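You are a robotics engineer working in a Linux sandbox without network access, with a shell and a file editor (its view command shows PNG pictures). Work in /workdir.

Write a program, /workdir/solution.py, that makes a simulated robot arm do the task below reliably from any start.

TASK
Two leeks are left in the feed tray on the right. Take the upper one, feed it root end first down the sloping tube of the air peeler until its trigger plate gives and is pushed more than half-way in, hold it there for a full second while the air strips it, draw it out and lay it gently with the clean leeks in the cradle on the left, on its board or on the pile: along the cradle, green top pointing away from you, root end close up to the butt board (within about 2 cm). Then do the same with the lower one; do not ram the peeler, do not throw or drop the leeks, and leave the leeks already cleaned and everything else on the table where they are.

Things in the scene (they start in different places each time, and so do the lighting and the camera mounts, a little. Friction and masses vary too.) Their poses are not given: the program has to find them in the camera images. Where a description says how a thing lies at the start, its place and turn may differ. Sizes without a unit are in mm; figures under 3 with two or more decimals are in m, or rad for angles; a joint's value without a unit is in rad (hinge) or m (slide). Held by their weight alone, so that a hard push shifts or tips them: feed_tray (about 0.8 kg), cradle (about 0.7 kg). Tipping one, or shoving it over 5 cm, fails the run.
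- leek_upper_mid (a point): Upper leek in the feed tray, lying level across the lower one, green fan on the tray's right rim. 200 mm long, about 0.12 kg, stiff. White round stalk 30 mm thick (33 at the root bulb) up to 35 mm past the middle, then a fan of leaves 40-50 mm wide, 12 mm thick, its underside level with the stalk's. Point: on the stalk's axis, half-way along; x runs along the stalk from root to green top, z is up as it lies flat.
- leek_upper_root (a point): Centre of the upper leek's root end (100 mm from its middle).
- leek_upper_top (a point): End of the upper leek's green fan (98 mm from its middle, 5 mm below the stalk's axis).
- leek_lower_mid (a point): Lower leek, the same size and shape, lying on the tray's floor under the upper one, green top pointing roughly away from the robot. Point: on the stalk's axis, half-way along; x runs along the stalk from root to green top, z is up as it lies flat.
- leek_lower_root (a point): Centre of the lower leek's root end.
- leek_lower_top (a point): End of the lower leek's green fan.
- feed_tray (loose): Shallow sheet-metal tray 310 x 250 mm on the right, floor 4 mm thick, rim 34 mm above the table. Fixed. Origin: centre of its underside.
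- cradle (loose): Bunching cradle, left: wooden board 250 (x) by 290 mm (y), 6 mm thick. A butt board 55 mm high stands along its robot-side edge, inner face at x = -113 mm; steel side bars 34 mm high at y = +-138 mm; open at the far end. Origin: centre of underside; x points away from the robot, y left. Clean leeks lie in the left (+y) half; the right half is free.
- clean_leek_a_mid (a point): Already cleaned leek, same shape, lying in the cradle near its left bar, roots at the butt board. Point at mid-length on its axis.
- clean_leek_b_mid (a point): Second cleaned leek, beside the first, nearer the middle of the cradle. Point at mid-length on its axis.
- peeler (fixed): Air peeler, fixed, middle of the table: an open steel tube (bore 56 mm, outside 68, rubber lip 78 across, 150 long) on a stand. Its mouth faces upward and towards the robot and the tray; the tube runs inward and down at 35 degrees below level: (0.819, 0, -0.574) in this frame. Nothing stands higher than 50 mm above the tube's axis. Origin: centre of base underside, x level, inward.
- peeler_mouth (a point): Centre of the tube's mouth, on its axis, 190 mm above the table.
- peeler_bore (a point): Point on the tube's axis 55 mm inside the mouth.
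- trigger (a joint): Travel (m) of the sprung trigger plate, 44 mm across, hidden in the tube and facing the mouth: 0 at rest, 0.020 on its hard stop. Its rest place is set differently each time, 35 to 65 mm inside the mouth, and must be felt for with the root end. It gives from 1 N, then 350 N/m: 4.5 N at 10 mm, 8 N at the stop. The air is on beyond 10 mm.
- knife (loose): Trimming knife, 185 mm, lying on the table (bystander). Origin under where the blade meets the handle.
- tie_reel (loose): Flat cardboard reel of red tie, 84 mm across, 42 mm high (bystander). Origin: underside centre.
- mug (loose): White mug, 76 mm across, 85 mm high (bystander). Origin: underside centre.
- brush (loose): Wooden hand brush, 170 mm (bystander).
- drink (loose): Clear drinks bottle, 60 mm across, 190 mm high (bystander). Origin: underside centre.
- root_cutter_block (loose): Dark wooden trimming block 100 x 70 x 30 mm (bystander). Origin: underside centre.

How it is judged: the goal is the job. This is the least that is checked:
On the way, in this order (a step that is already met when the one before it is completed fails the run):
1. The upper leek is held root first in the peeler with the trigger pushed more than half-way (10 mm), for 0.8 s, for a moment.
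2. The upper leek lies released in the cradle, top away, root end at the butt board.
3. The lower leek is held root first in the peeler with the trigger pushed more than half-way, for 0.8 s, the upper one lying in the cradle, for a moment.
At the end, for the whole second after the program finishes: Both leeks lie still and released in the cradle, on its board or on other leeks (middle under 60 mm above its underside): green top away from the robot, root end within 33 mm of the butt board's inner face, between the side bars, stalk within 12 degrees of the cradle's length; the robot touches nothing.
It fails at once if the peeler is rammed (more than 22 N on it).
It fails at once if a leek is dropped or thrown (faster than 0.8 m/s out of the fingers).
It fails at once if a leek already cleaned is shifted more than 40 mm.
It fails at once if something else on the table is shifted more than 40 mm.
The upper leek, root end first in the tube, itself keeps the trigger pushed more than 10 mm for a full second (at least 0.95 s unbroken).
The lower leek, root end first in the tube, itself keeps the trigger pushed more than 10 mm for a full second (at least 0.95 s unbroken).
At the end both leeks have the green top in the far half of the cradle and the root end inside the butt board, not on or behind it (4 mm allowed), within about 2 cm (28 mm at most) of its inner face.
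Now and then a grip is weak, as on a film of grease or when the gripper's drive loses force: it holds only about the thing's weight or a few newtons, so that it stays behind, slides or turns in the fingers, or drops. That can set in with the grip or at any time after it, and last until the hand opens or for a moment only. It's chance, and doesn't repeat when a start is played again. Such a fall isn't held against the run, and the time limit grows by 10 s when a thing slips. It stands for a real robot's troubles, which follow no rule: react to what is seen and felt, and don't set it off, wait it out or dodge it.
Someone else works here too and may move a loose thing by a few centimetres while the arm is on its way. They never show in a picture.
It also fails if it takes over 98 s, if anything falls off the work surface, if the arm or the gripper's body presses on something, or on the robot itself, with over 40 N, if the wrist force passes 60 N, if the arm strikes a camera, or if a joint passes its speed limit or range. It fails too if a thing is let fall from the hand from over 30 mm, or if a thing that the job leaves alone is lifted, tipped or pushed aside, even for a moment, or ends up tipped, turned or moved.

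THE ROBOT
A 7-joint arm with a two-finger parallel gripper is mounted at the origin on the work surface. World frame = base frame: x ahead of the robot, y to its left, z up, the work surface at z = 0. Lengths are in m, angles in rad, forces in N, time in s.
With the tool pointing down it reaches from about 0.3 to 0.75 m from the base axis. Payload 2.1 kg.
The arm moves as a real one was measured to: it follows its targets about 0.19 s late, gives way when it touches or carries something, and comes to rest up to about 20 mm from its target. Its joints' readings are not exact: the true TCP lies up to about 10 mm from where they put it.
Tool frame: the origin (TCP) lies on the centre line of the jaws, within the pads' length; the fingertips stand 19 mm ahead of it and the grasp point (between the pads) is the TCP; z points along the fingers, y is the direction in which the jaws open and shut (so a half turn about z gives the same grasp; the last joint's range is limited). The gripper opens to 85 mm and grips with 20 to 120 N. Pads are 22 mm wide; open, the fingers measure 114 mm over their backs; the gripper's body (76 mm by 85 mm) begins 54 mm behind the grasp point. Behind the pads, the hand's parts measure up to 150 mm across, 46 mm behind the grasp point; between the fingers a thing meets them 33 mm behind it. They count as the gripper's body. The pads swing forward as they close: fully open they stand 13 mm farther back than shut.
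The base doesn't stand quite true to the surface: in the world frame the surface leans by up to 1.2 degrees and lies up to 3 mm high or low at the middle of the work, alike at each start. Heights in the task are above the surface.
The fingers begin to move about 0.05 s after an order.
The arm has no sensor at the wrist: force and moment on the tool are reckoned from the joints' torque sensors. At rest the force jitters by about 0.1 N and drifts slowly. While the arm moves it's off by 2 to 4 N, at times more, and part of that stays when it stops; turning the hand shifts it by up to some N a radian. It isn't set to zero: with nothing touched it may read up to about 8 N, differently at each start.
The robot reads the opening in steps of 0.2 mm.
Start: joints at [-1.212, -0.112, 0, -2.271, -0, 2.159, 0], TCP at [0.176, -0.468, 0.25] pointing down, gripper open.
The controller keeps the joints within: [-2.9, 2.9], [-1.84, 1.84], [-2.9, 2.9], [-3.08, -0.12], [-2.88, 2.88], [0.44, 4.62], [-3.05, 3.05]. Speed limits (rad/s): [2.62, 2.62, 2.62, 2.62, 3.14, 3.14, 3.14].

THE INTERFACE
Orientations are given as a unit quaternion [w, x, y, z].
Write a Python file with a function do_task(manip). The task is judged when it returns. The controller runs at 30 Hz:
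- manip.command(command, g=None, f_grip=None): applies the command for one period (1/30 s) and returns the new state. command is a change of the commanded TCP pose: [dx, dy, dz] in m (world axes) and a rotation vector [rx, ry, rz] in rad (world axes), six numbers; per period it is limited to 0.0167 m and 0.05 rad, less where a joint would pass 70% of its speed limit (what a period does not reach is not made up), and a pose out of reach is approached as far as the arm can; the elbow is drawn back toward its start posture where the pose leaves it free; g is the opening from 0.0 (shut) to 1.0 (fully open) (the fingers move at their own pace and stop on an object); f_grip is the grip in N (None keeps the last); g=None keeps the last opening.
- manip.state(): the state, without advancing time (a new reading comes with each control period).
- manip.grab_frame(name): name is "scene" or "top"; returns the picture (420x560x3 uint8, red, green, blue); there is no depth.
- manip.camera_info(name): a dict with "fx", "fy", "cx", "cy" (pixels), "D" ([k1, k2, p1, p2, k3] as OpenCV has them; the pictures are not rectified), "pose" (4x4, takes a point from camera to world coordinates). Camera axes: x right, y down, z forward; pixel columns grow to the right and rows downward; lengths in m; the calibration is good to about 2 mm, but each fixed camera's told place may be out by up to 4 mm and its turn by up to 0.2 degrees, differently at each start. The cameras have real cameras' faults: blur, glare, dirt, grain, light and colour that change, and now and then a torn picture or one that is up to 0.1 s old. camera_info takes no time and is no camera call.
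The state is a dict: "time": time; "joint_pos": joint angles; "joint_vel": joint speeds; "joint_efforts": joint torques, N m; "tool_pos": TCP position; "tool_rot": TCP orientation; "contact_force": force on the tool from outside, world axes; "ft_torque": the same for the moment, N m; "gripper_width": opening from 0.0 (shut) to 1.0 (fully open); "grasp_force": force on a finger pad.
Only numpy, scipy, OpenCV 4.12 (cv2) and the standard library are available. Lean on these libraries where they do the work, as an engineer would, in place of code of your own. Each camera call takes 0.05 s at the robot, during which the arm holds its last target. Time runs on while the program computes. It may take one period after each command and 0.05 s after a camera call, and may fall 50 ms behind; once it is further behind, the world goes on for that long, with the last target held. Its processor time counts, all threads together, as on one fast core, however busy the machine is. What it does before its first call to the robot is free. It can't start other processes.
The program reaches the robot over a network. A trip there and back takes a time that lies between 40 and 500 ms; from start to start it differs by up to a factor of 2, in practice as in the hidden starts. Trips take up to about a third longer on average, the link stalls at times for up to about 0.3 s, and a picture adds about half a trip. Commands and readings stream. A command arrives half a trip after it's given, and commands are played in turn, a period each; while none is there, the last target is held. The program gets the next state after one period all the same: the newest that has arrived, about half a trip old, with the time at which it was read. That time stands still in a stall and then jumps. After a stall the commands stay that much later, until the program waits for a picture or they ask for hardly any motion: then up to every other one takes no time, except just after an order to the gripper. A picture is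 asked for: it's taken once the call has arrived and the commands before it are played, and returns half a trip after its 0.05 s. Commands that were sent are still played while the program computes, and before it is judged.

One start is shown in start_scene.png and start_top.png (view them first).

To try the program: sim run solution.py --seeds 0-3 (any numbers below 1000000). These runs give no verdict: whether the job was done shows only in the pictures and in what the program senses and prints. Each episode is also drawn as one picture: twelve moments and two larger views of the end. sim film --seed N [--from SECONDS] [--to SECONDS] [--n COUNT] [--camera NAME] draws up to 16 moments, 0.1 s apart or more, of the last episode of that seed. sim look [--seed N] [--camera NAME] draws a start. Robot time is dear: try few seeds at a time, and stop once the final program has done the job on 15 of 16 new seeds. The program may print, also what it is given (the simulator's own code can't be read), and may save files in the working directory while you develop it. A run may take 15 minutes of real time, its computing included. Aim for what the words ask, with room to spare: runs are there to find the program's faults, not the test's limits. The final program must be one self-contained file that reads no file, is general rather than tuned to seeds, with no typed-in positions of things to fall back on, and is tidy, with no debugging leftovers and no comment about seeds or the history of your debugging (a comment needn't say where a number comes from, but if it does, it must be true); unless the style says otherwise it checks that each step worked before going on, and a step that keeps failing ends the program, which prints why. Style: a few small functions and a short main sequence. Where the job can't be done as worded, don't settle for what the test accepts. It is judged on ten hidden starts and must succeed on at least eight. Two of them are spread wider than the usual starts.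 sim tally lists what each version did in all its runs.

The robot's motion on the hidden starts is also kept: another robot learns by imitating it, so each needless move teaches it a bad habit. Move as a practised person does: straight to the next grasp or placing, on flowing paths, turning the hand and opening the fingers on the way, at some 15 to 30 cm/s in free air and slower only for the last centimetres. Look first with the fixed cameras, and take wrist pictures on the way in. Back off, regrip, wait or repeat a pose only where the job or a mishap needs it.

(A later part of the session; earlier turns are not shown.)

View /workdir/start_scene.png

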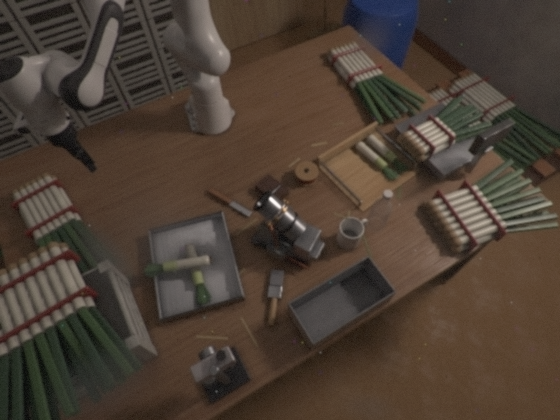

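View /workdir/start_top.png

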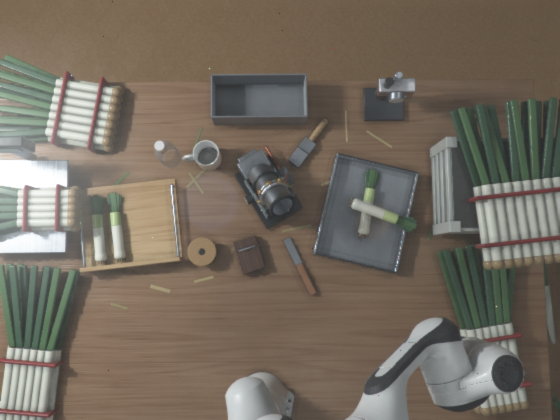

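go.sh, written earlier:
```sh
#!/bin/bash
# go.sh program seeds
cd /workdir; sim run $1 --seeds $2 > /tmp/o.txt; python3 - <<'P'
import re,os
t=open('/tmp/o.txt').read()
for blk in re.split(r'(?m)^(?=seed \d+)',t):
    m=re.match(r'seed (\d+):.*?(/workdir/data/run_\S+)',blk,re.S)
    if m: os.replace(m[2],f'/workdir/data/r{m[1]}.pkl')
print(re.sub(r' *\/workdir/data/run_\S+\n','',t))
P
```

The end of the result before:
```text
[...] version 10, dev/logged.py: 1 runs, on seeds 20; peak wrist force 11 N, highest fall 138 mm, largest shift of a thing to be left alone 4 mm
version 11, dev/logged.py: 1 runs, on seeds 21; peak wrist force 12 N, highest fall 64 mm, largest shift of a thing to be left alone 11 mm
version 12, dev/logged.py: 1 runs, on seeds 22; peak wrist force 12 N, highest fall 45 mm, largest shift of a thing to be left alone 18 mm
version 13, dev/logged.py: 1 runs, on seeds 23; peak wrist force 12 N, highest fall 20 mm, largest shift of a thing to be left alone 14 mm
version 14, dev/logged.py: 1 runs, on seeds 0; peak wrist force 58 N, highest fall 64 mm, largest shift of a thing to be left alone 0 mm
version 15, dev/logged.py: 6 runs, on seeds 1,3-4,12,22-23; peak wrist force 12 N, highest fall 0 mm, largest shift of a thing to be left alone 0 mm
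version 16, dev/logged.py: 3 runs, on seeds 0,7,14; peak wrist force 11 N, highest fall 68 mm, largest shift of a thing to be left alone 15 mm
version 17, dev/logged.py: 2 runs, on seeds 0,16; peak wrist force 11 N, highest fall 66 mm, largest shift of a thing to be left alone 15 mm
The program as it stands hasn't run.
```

```bash
cd /workdir && cat dev/logger.py dev/go.sh; ls data pics | head -150; sim --help; sim tally --help
```

```text

import pickle as _pk, traceback as _tb
class _Rec:
    def __init__(s,m): s.m=m; s.log=[]; s.frames=[]; s.info={n:m.camera_info(n) for n in('top','scene')}; s.marks=[]; s.state0=m.state()
    def command(s,c,g=None,f_grip=None):
        st=s.m.command(c,g=g,f_grip=f_grip); s.log.append((np.array(c),g,st)); return st
    def state(s): return s.m.state()
    def camera_info(s,n): return s.m.camera_info(n)
    def grab_frame(s,n):
        f=s.m.grab_frame(n); s.frames.append((n,f,s.m.state())); return f
_task=do_task
def do_task(manip):
    global REC
    REC=r=_Rec(manip)
    try: _task(r)
    except Exception: print(_tb.format_exc())
    finally:
        name=f'/workdir/data/run_{int(r.info["top"]["pose"][0,3]*1e8)}.pkl'
        _pk.dump(dict(log=r.log,frames=r.frames,info=r.info,marks=r.marks,s0=r.state0),open(name,'wb')); print(name)
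np.set_printoptions(suppress=True,linewidth=200)
def _t(): return round(REC.state()['time'],1)
def _wrap(obj,name,show):
    f=getattr(obj,name) if obj else globals()[name]
    def g(*a,**k):
        r=f(*a,**k); m=show(r,*a,**k)
        if m is not None: print(_t(),name,m)
        REC.marks.append((REC.state()['time'],name,len(REC.frames),r if name in('measure_in_hand','follow') else None))
        return r
    if obj: setattr(obj,name,g)
    else: globals()[name]=g
def _mih(r,views,hand,sign,lean,dd):
    fr=hand_rotation(hand)*Rotation.from_euler("ZXY",[np.pi*(sign<0),np.pi,-lean]);root=r[0][:3]-.1*heading(*r[0][3:])
    e=fr.inv().apply(root-hand[:3])+[.1+GRASP[0],0,GRASP[2]]
    return f'slide {r[1]*1e3:.0f} turn {np.degrees(r[2]):.1f} score {r[3]:.2f} rooterr {(e*1e3).round(1)} vis {[int(v.visible(LEEK,r[0][None]).sum()) for v in views]} jaw {sign} q7 {REC.state()["joint_pos"][6]:.2f}'
_wrap(None,'measure_in_hand',_mih)
_wrap(None,'follow',lambda r,v,m,p,*a:'None' if r is None else (f'{"leek" if m is LEEK else "cradle"} {((r-p)*1e3).round()} {match(v,m,[p,r]).round(2)}' if (np.any(r!=p) or match(v,m,p)[0]<.35) else None))
_wrap(Arm,'lower',lambda r,s,goal,*a,**k:f'{r} {((s.pose-goal)*1e3).round(1)}')
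_wrap(Arm,'grasp',lambda r,s:f'{r} {s.opening*1e3:.1f} {s.state["grasp_force"]:.0f}')
_wrap(None,'feed',lambda r,arm,entry,inward,room:f'{r} depth {(arm.pose-entry)[:3]@inward*1e3:.0f} room {room*1e3:.0f} F {arm.force.round(1)}')
_wrap(None,'bare_length',lambda r,v,l,e:f'true slide {(.1+GRASP[0]-.011-r)*1e3:.0f}')
_wrap(None,'register',lambda r,*a:f'{(r[1]*1e3).round(1)}')
_wrap(None,'with_height',lambda r,v,l:f'{r.round(3)} {match(v,LEEK,[l,r]).round(2)}')
_wrap(None,'find_leeks',lambda r,*a:f'{[(x[0][[0,1,3]].round(2).tolist(),round(float(x[1]),2)) for x in r[:5]]}' if REC.state()['time']>3 else None)
def _lw(r,s,i):
    l=s.leeks[i];d=l[:3]-.1*heading(l[3])-s.cradle[:3]
    return f'{r} gap {(d@heading(s.cradle[3])+.113)*1e3:.1f} across {((l[:3]-s.cradle[:3])@heading(s.cradle[3]+np.pi/2)-SLOTS[i])*1e3:.1f} yaw {np.degrees(wrap(l[3]-s.cradle[3])):.1f}'
_wrap(Job,'lies_well',_lw)
#!/bin/bash
# go.sh program seeds
cd /workdir; sim run $1 --seeds $2 > /tmp/o.txt; python3 - <<'P'
import re,os
t=open('/tmp/o.txt').read()
for blk in re.split(r'(?m)^(?=seed \d+)',t):
    m=re.match(r'seed (\d+):.*?(/workdir/data/run_\S+)',blk,re.S)
    if m: os.replace(m[2],f'/workdir/data/r{m[1]}.pkl')
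print(re.sub(r' *\/workdir/data/run_\S+\n','',t))
P
data:
c0.pkl
c1.pkl
c10.pkl
c11.pkl
c12.pkl
c13.pkl
c14.pkl
c15.pkl
c16.pkl
c17.pkl
c18.pkl
c19.pkl
c2.pkl
c20.pkl
c21.pkl
c22.pkl
c23.pkl
c3.pkl
c4.pkl
c5.pkl
c6.pkl
c7.pkl
c8.pkl
c9.pkl
probe
r0.pkl
r1.pkl
r10.pkl
r11.pkl
r12.pkl
r13.pkl
r14.pkl
r15.pkl
r16.pkl
r17.pkl
r18.pkl
r19.pkl
r2.pkl
r20.pkl
r21.pkl
r22.pkl
r23.pkl
r3.pkl
r4.pkl
r5.pkl
r6.pkl
r7.pkl
r8.pkl
r9.pkl

pics:
film_26_2.png
film_26_3.png
film_29_1.png
film_29_2.png
film_29_3.png
film_33_4.png
film_33_5.png
film_33_6.png
film_33_7.png
film_37_10.png
film_37_11.png
film_37_8.png
film_37_9.png
film_43_12.png
film_43_13.png
film_43_14.png
film_43_15.png
film_43_16.png
film_43_17.png
film_44_18.png
film_45_19.png
film_46_20.png
film_47_21.png
film_48_22.png
film_49_23.png
film_50_0.png
film_51_23.png
film_52_1.png
film_53_3.png
film_54_4.png
film_55_22.png
film_56_12.png
film_57_0.png
film_58_7.png
film_59_14.png
film_60_0.png
film_61_16.png
look_1.png
look_2.png
look_3.png
look_4.png
part_0_20.png
part_1_0.png
part_2_23.png
usage: sim [-h] {run,look,film,tally} ...

positional arguments:
  {run,look,film,tally}

options:
  -h, --help            show this help message and exit
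usage: sim tally [-h] [program]

positional arguments:
  program

options:
  -h, --help  show this help message and exit
```

```bash
cd /workdir && cat > dev/diff.py <<'E'
import pickle,sys,cv2,numpy as np
rows=[]
for s in sys.argv[1:]:
    d=pickle.load(open(f'/workdir/data/r{s}.pkl','rb'))
    f=[x[1] for x in d['frames'] if x[0]=='top']
    a,b=f[0].astype(np.float32),f[-1].astype(np.float32)
    b2=b*np.median(a/(b+1),axis=(0,1))
    rows.append(np.hstack([a,b,np.clip(128+2*(b2-a),0,255)]).astype(np.uint8))
cv2.imwrite('/tmp/d.png',np.vstack(rows)[...,::-1])
E
python3 dev/diff.py 16 13 15 17
```

View /tmp/d.png

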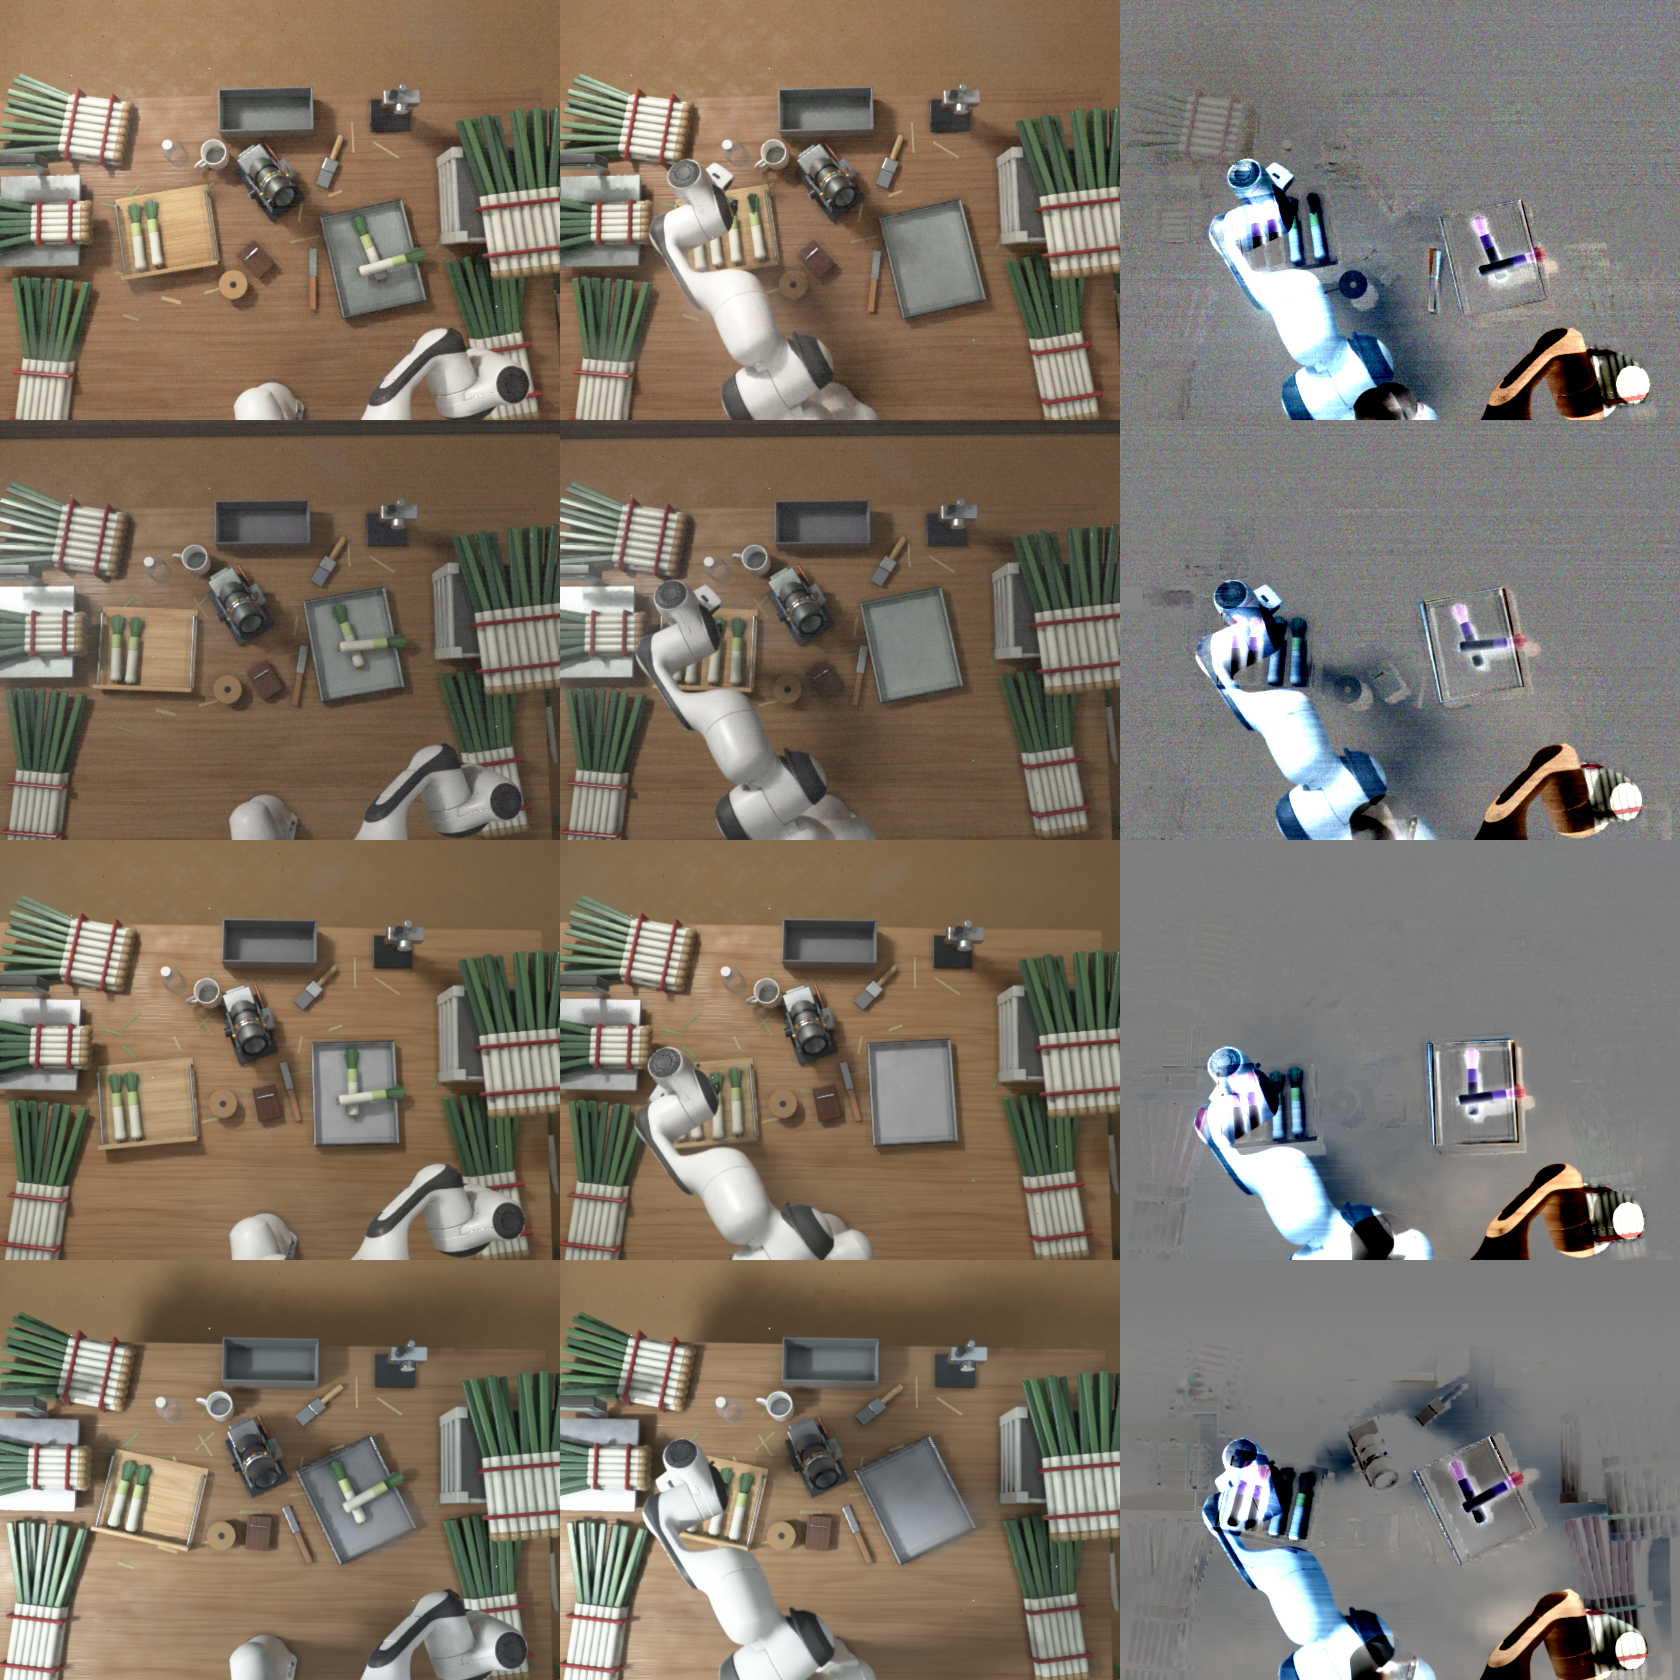

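```bash
cd /workdir && cat > dev/diff2.py <<'E'
import pickle,sys,cv2,numpy as np
rows=[]
for s in sys.argv[1:]:
    d=pickle.load(open(f'/workdir/data/r{s}.pkl','rb'))
    f=[(x[1],x[2]['time']) for x in d['frames'] if x[0]=='top']
    a=f[0][0].astype(np.float32);row=[]
    for b,t in f[:9]:
        b=b.astype(np.float32);b2=b*np.median(a/(b+1),axis=(0,1))
        im=np.clip(128+2*(b2-a),0,255)[150:330,280:450].astype(np.uint8).copy()
        cv2.putText(im,f'{s} {t:.1f}',(2,12),0,.4,(255,0,0));row.append(im)
    while len(row)<9: row.append(0*row[0])
    rows.append(np.hstack(row))
cv2.imwrite('/tmp/d.png',np.vstack(rows)[...,::-1])
E
python3 dev/diff2.py 13 15 17 8 9 10 11 18; cat dev/plot.py
```

View /tmp/d.png

```text
from common import *
import sys
def run(s): return pickle.load(open(f'/workdir/data/r{s}.pkl','rb'))
def series(d):
    S=[l[2] for l in d['log']];g=lambda k:np.array([s[k] for s in S])
    return g('time'),d['s0']['tool_pos']+np.cumsum([l[0][:3] for l in d['log']],0),g('tool_pos'),g('contact_force'),g('ft_torque'),g('gripper_width')*85,g('grasp_force'),g('joint_pos')
def panel(t,Y,name,W=1800,H=240):
    im=np.full((H,W,3),255,np.uint8);Y=Y.reshape(len(t),-1);lo,hi=Y.min(),Y.max()+1e-9
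    X=((t-t[0])/(t[-1]-t[0])*(W-1)).astype(int);f=lambda y:(H-5-(y-lo)/(hi-lo)*(H-10))
    for k in range(int(t[0])+1,int(t[-1])+1):
        x=int((k-t[0])/(t[-1]-t[0])*(W-1));cv2.line(im,(x,0),(x,H),(225,)*3);cv2.putText(im,str(k),(x,H-3),0,.35,(0,0,0))
    st=10**np.floor(np.log10((hi-lo)/2));st*=2 if (hi-lo)/st>10 else 1
    for y in np.arange(np.ceil(lo/st)*st,hi,st): cv2.line(im,(0,int(f(y))),(W,int(f(y))),(225,)*3);cv2.putText(im,f'{y:.3g}',(0,int(f(y))),0,.35,(0,0,0))
    for y,c in zip(Y.T,[(220,0,0),(0,160,0),(0,0,220),(0,0,0),(200,0,200),(0,180,180),(200,150,0)]): cv2.polylines(im,[np.c_[X,f(y)].astype(np.int32)],False,c,1,cv2.LINE_AA)
    cv2.putText(im,name,(50,14),0,.5,(0,0,0));return im
if __name__=='__main__':
    t,c,p,F,M,w,gf,q=series(run(sys.argv[1]));a,b=map(float,sys.argv[2:4]) if len(sys.argv)>2 else (0,999);k=(t>a)&(t<b)
    montage([panel(t[k],Y[k],n) for Y,n in [(p*1e3,'pos'),(np.clip((p-c)*1e3,-50,50),'pos-cmd'),(F,'F'),(M,'M'),(np.c_[w,gf],'w,gf'),(q,'q')]],1,'/tmp/p.png')
```

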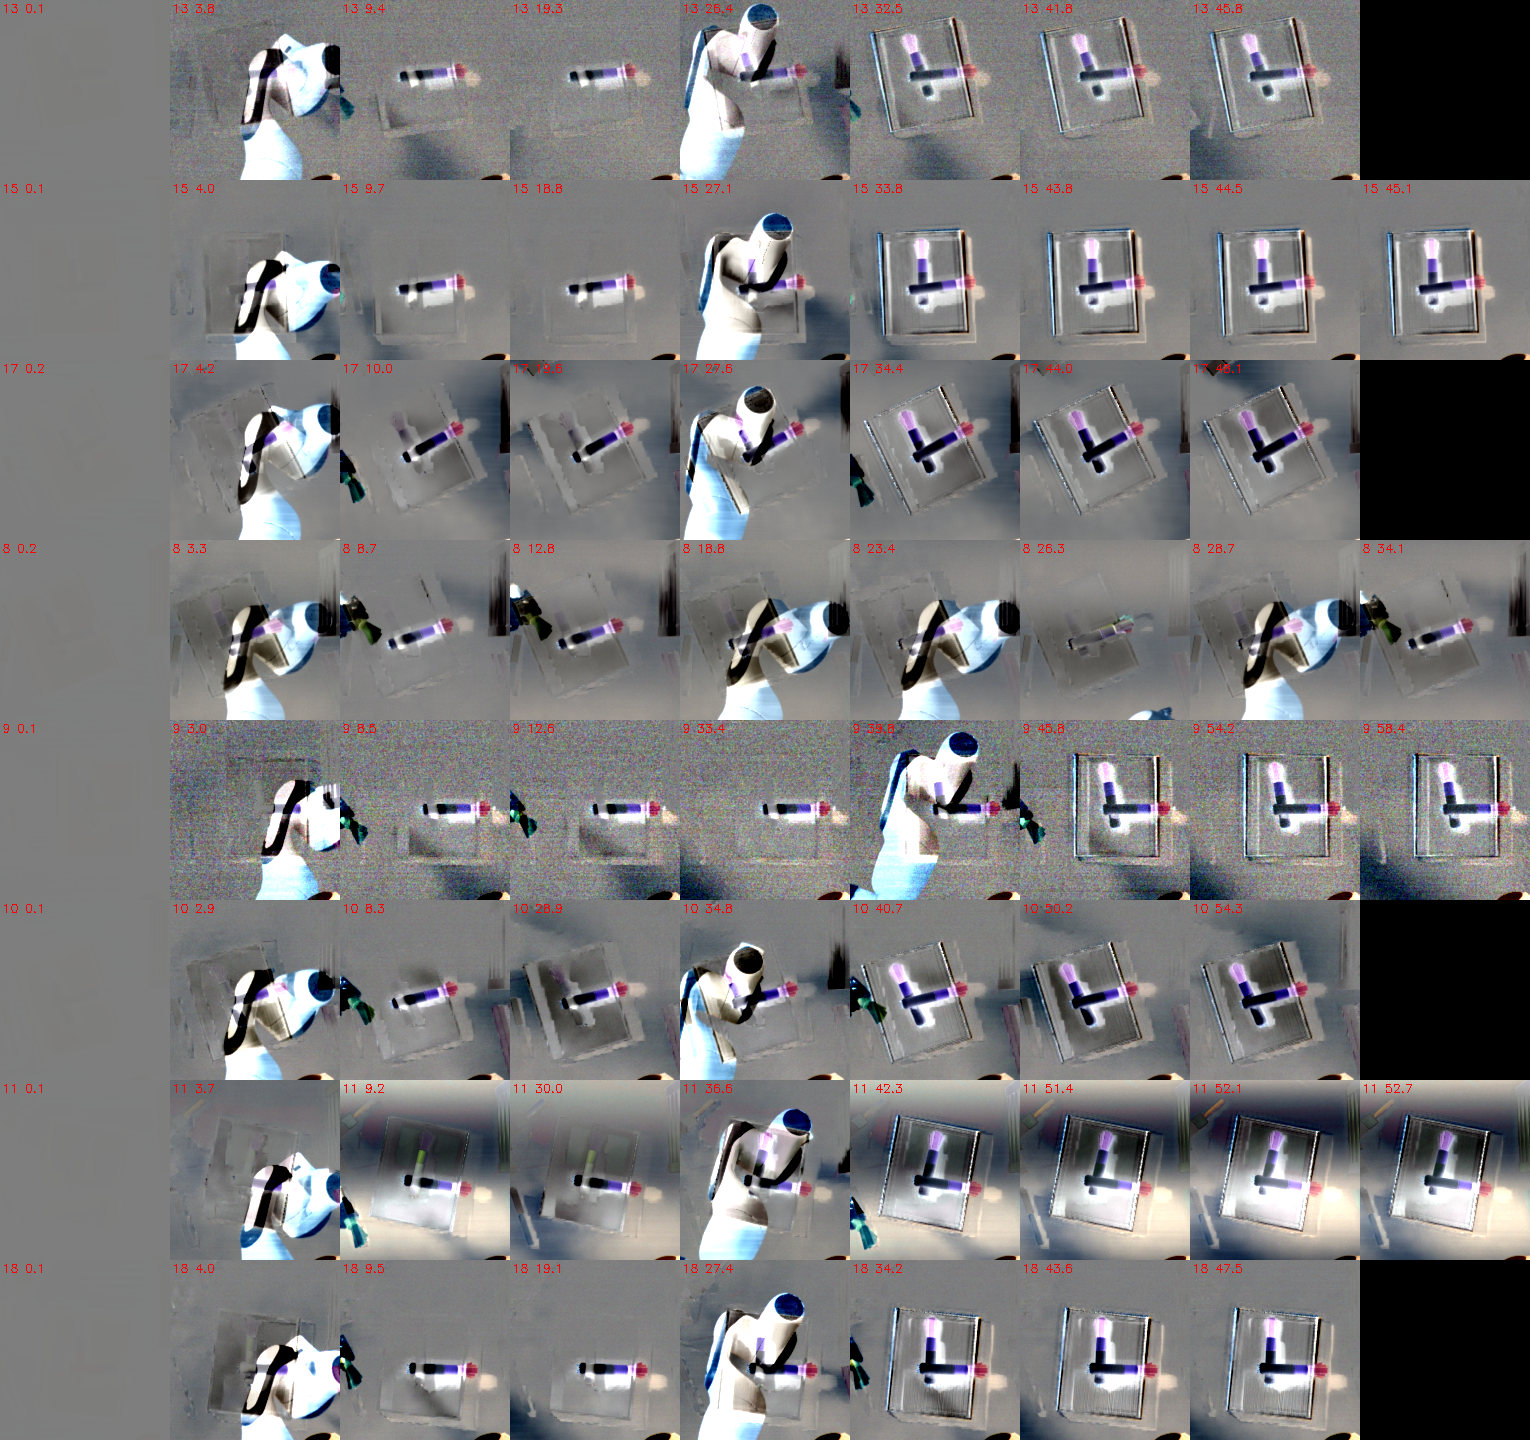

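```bash
cd /workdir/dev && python3 plot.py 15 26.5 31.5; python3 - <<'E'
from plot import *
for s in (13,15,17,18,16,14,12,22,7):
    t,c,p,F,M,w,gf,q=series(run(s))
    on=np.where((gf[1:]>30)&(gf[:-1]<=30))[0]
    for k in on:
        if p[k,2]<0.08:
            print(s,round(t[k],1),'p',(p[k]*1e3).round(1),'h',round((p[k,2]-(-0.0007+0.010*(p[k,0]-.5)-.008*p[k,1]))*1e3,1),'F-',(F[k-18]-F[k-30]).round(1),'dF',[(F[k+j]-F[k-18]).round(1).tolist() for j in(-6,-3,0,4,8)],'dp',((p[k+6]-p[k-18])*1e3).round(1))
E
```

View /tmp/p.png

```text
13 6.0 p [ 518.8 -347.1   54.4] h 52.2 F- [-0.8  0.3  0.8] dF [[1.5, -0.1, -0.3], [1.4, 0.1, -0.2], [0.1, 0.8, -0.2], [0.6, 0.2, 2.5], [0.1, 0.7, 3.9]] dp [-1.6  0.1 -6.6]
13 28.7 p [ 566.8 -259.9   28.2] h 26.2 F- [-0.2 -0.6  0.7] dF [[-1.7, -1.4, 7.1], [0.6, -2.2, 4.5], [1.2, -2.8, 4.1], [-0.8, -1.5, 6.1], [-0.8, -1.7, 6.3]] dp [ 4.8 -9.7 -2.9]
15 6.1 p [ 428.9 -329.2   54.2] h 53.0 F- [-0.6  0.6 -0.5] dF [[-0.4, -0.1, -0.5], [-0.2, -0.2, -0.4], [-0.3, -0.2, -0.2], [-0.6, 1.0, 1.2], [-0.8, 0.9, 3.8]] dp [-0.4  0.2 -6. ]
15 29.4 p [ 485.2 -261.7   27.2] h 26.0 F- [-0.2  0.   0.3] dF [[-0.4, -0.6, -0.9], [-1.1, -2.6, 2.7], [-1.0, -2.7, 5.3], [-2.0, -1.5, 4.9], [-2.0, -1.7, 4.7]] dp [ 3.4 -7.3 -3.7]
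17 6.5 p [ 505.6 -328.2   53.6] h 51.6 F- [0.5 1.8 0.9] dF [[-0.3, 0.1, 0.7], [-0.2, -0.2, 0.4], [-1.1, -0.1, 5.7], [-0.4, -0.3, 3.2], [-0.8, -0.2, 3.9]] dp [-1.   0.  -3.3]
17 30.1 p [ 514.6 -232.1   27.6] h 26.3 F- [-0.2 -0.2  0.9] dF [[0.1, -0.9, -0.4], [-0.7, -6.3, 4.2], [-0.2, -0.4, -0.2], [-2.1, -0.5, 1.7], [-2.5, -0.2, 3.7]] dp [ 3.5 -3.5  0. ]
18 6.1 p [ 408.6 -364.2   54.1] h 52.8 F- [ 1.1 -0.2 -0. ] dF [[-0.9, 1.1, -0.5], [-0.9, 1.1, -0.2], [-0.9, 1.0, -0.2], [-0.8, 1.0, 1.5], [-1.0, 1.2, 3.4]] dp [-1.5  0.6 -5.6]
18 29.6 p [ 481.2 -286.5   27.7] h 26.3 F- [-0.5 -0.5  0.8] dF [[1.2, 0.4, 1.0], [0.0, -1.1, 8.5], [-0.2, -0.4, 4.4], [0.2, -0.4, 4.8], [-0.0, -0.4, 3.3]] dp [ 1.8 -4.6 -4.2]
16 5.1 p [ 425.2 -381.6   54.1] h 52.5 F- [-0.6 -0.2  0.4] dF [[-0.2, -0.2, -0.4], [-0.1, -0.3, -0.5], [0.1, -0.2, -0.2], [-0.1, 0.8, 1.9], [-0.1, 0.5, 3.9]] dp [-0.7  0.7 -6.7]
16 19.5 p [476.3 -82.5  22. ] h 22.3 F- [ 0.2 -0.9 -1.1] dF [[-0.7, 0.6, 1.1], [-0.5, 0.7, 0.8], [-3.0, 0.7, 9.2], [-0.4, 0.3, 1.2], [-0.5, -0.1, 1.0]] dp [  4.4  -0.4 -10.1]
16 40.8 p [ 481.9 -301.8   28.3] h 26.7 F- [ 0.2 -0.3  0.9] dF [[-0.0, -0.0, -0.0], [-0.8, -0.8, 0.6], [-0.1, -3.8, 2.4], [-1.2, -1.4, 3.9], [-1.9, -0.7, 5.3]] dp [ 5.  -5.3  1.5]
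14 5.0 p [ 385.8 -411.1   54.4] h 52.9 F- [-0.1 -0.1  0.7] dF [[-0.1, -0.1, -0.0], [0.0, -0.1, -0.5], [-0.1, -0.3, -0.2], [-0.5, 0.4, 1.9], [-0.5, 0.4, 2.7]] dp [-0.3  0.6 -6.3]
14 16.3 p [ 390.5 -407.5   54.8] h 53.4 F- [-0.3 -0.8  0.1] dF [[-0.5, 1.7, -0.8], [-0.5, 1.7, -0.8], [0.0, 0.9, 3.3], [0.2, 0.5, 0.6], [0.3, 0.6, 0.7]] dp [ 3.  -1.4 -7.7]
14 34.4 p [429.1 -96.6  24. ] h 24.6 F- [-1.2  0.5  0.1] dF [[0.9, 0.8, 0.8], [1.0, 0.7, 0.6], [0.0, 1.2, 6.7], [0.5, 0.9, 2.7], [0.5, 0.7, 2.0]] dp [ 4.9 -2.7 -7. ]
14 56.3 p [ 430.8 -321.1   27.6] h 26.4 F- [ 1.3 -0.2  0.3] dF [[-0.0, 0.2, -0.1], [-0.9, -2.0, 2.9], [0.2, -1.2, 2.5], [-0.9, -0.5, 5.5], [-1.8, 0.3, 8.4]] dp [ 5.7 -8.7 -3.6]
12 5.3 p [ 546.  -341.    56.6] h 54.1 F- [-1.   0.9  1.1] dF [[0.2, -1.3, 0.3], [0.2, -1.3, 0.6], [0.8, -0.8, 0.6], [0.2, -1.5, 1.6], [0.5, -1.5, -1.1]] dp [ 2.5 -1.4 -4.4]
12 6.8 p [ 547.3 -342.3   56.8] h 54.3 F- [0.2 0.1 0.3] dF [[0.6, -0.5, 1.6], [0.7, -0.6, 2.2], [0.6, -0.6, 2.7], [1.6, -0.2, 2.1], [1.8, -0.0, 2.1]] dp [-1.2  0.1 -1.3]
12 11.0 p [ 555.2 -342.2   56.8] h 54.3 F- [-0.4  1.   0.4] dF [[-0.7, -1.4, 0.2], [-1.2, -1.6, -0.0], [-1.5, -1.4, 0.2], [-1.1, -1.2, -1.3], [-1.3, -1.2, 0.3]] dp [ 5.4 -3.8 -7. ]
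22 4.7 p [ 423.2 -434.1   55.9] h 53.9 F- [0.1 0.6 2. ] dF [[-0.8, -0.8, -0.5], [-0.8, -0.8, -0.5], [-0.8, -0.8, -0.5], [-1.0, 0.1, 0.9], [-1.0, 0.1, 1.2]] dp [-0.4  0.6 -2.8]
7 5.4 p [ 498.4 -382.1   56.2] h 53.9 F- [-0.7  0.9  2.1] dF [[-0.2, -0.4, -0.5], [-0.4, -0.5, -0.5], [-0.3, -0.4, -0.7], [-0.8, 0.0, 0.8], [-0.3, -0.4, -0.2]] dp [ 1.4 -0.7 -5.3]
7 7.1 p [ 496.9 -381.3   56.2] h 53.9 F- [ 0.6 -0.4  0.9] dF [[1.0, -0.1, 2.6], [0.8, -0.2, 3.0], [0.9, -0.3, 3.3], [0.7, -0.2, 1.5], [0.4, 0.2, 1.4]] dp [-2.7  2.2 -2.6]
7 11.4 p [ 499.3 -380.8   56.6] h 54.2 F- [-0.1  1.8 -0.3] dF [[0.1, -2.1, 0.1], [0.1, -2.1, 0.1], [0.1, -2.1, 0.1], [0.8, -2.4, 1.2], [0.7, -2.4, 0.9]] dp [ 4.2 -4.  -7.5]
7 28.3 p [472.7 -94.5  23.5] h 23.7 F- [-0.6  0.5 -0.3] dF [[0.4, -0.5, 0.5], [0.1, -0.2, 0.6], [0.4, -0.0, 0.7], [0.4, 0.1, 0.8], [0.3, 0.3, -0.1]] dp [ 5.6 -0.1 -9.4]
7 29.9 p [473.7 -96.6  23.6] h 23.8 F- [ 0.5  0.3 -0.2] dF [[-0.2, -0.4, 0.1], [-0.2, -0.4, 1.2], [-0.3, -0.5, 2.1], [0.1, -0.3, 1.6], [-0.4, -0.2, 1.6]] dp [-2.2  0.4 -1.3]
7 34.4 p [ 474.2 -102.1   22. ] h 22.2 F- [-1.5 -0.9 -0.6] dF [[-0.7, 0.6, 0.0], [-0.1, 0.5, -0.8], [-1.6, 0.2, 6.7], [0.1, 0.5, -0.3], [0.1, 0.7, -1.5]] dp [ 10.2   3.7 -10.2]
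7 34.8 p [ 475.2 -102.1   22.2] h 22.3 F- [-0.7  0.6  0. ] dF [[0.6, 0.2, -0.1], [0.9, 0.2, -0.8], [0.5, 0.2, -0.6], [0.0, -0.3, -1.5], [0.7, -0.4, -1.8]] dp [ 4.3  0.8 -0.2]
```

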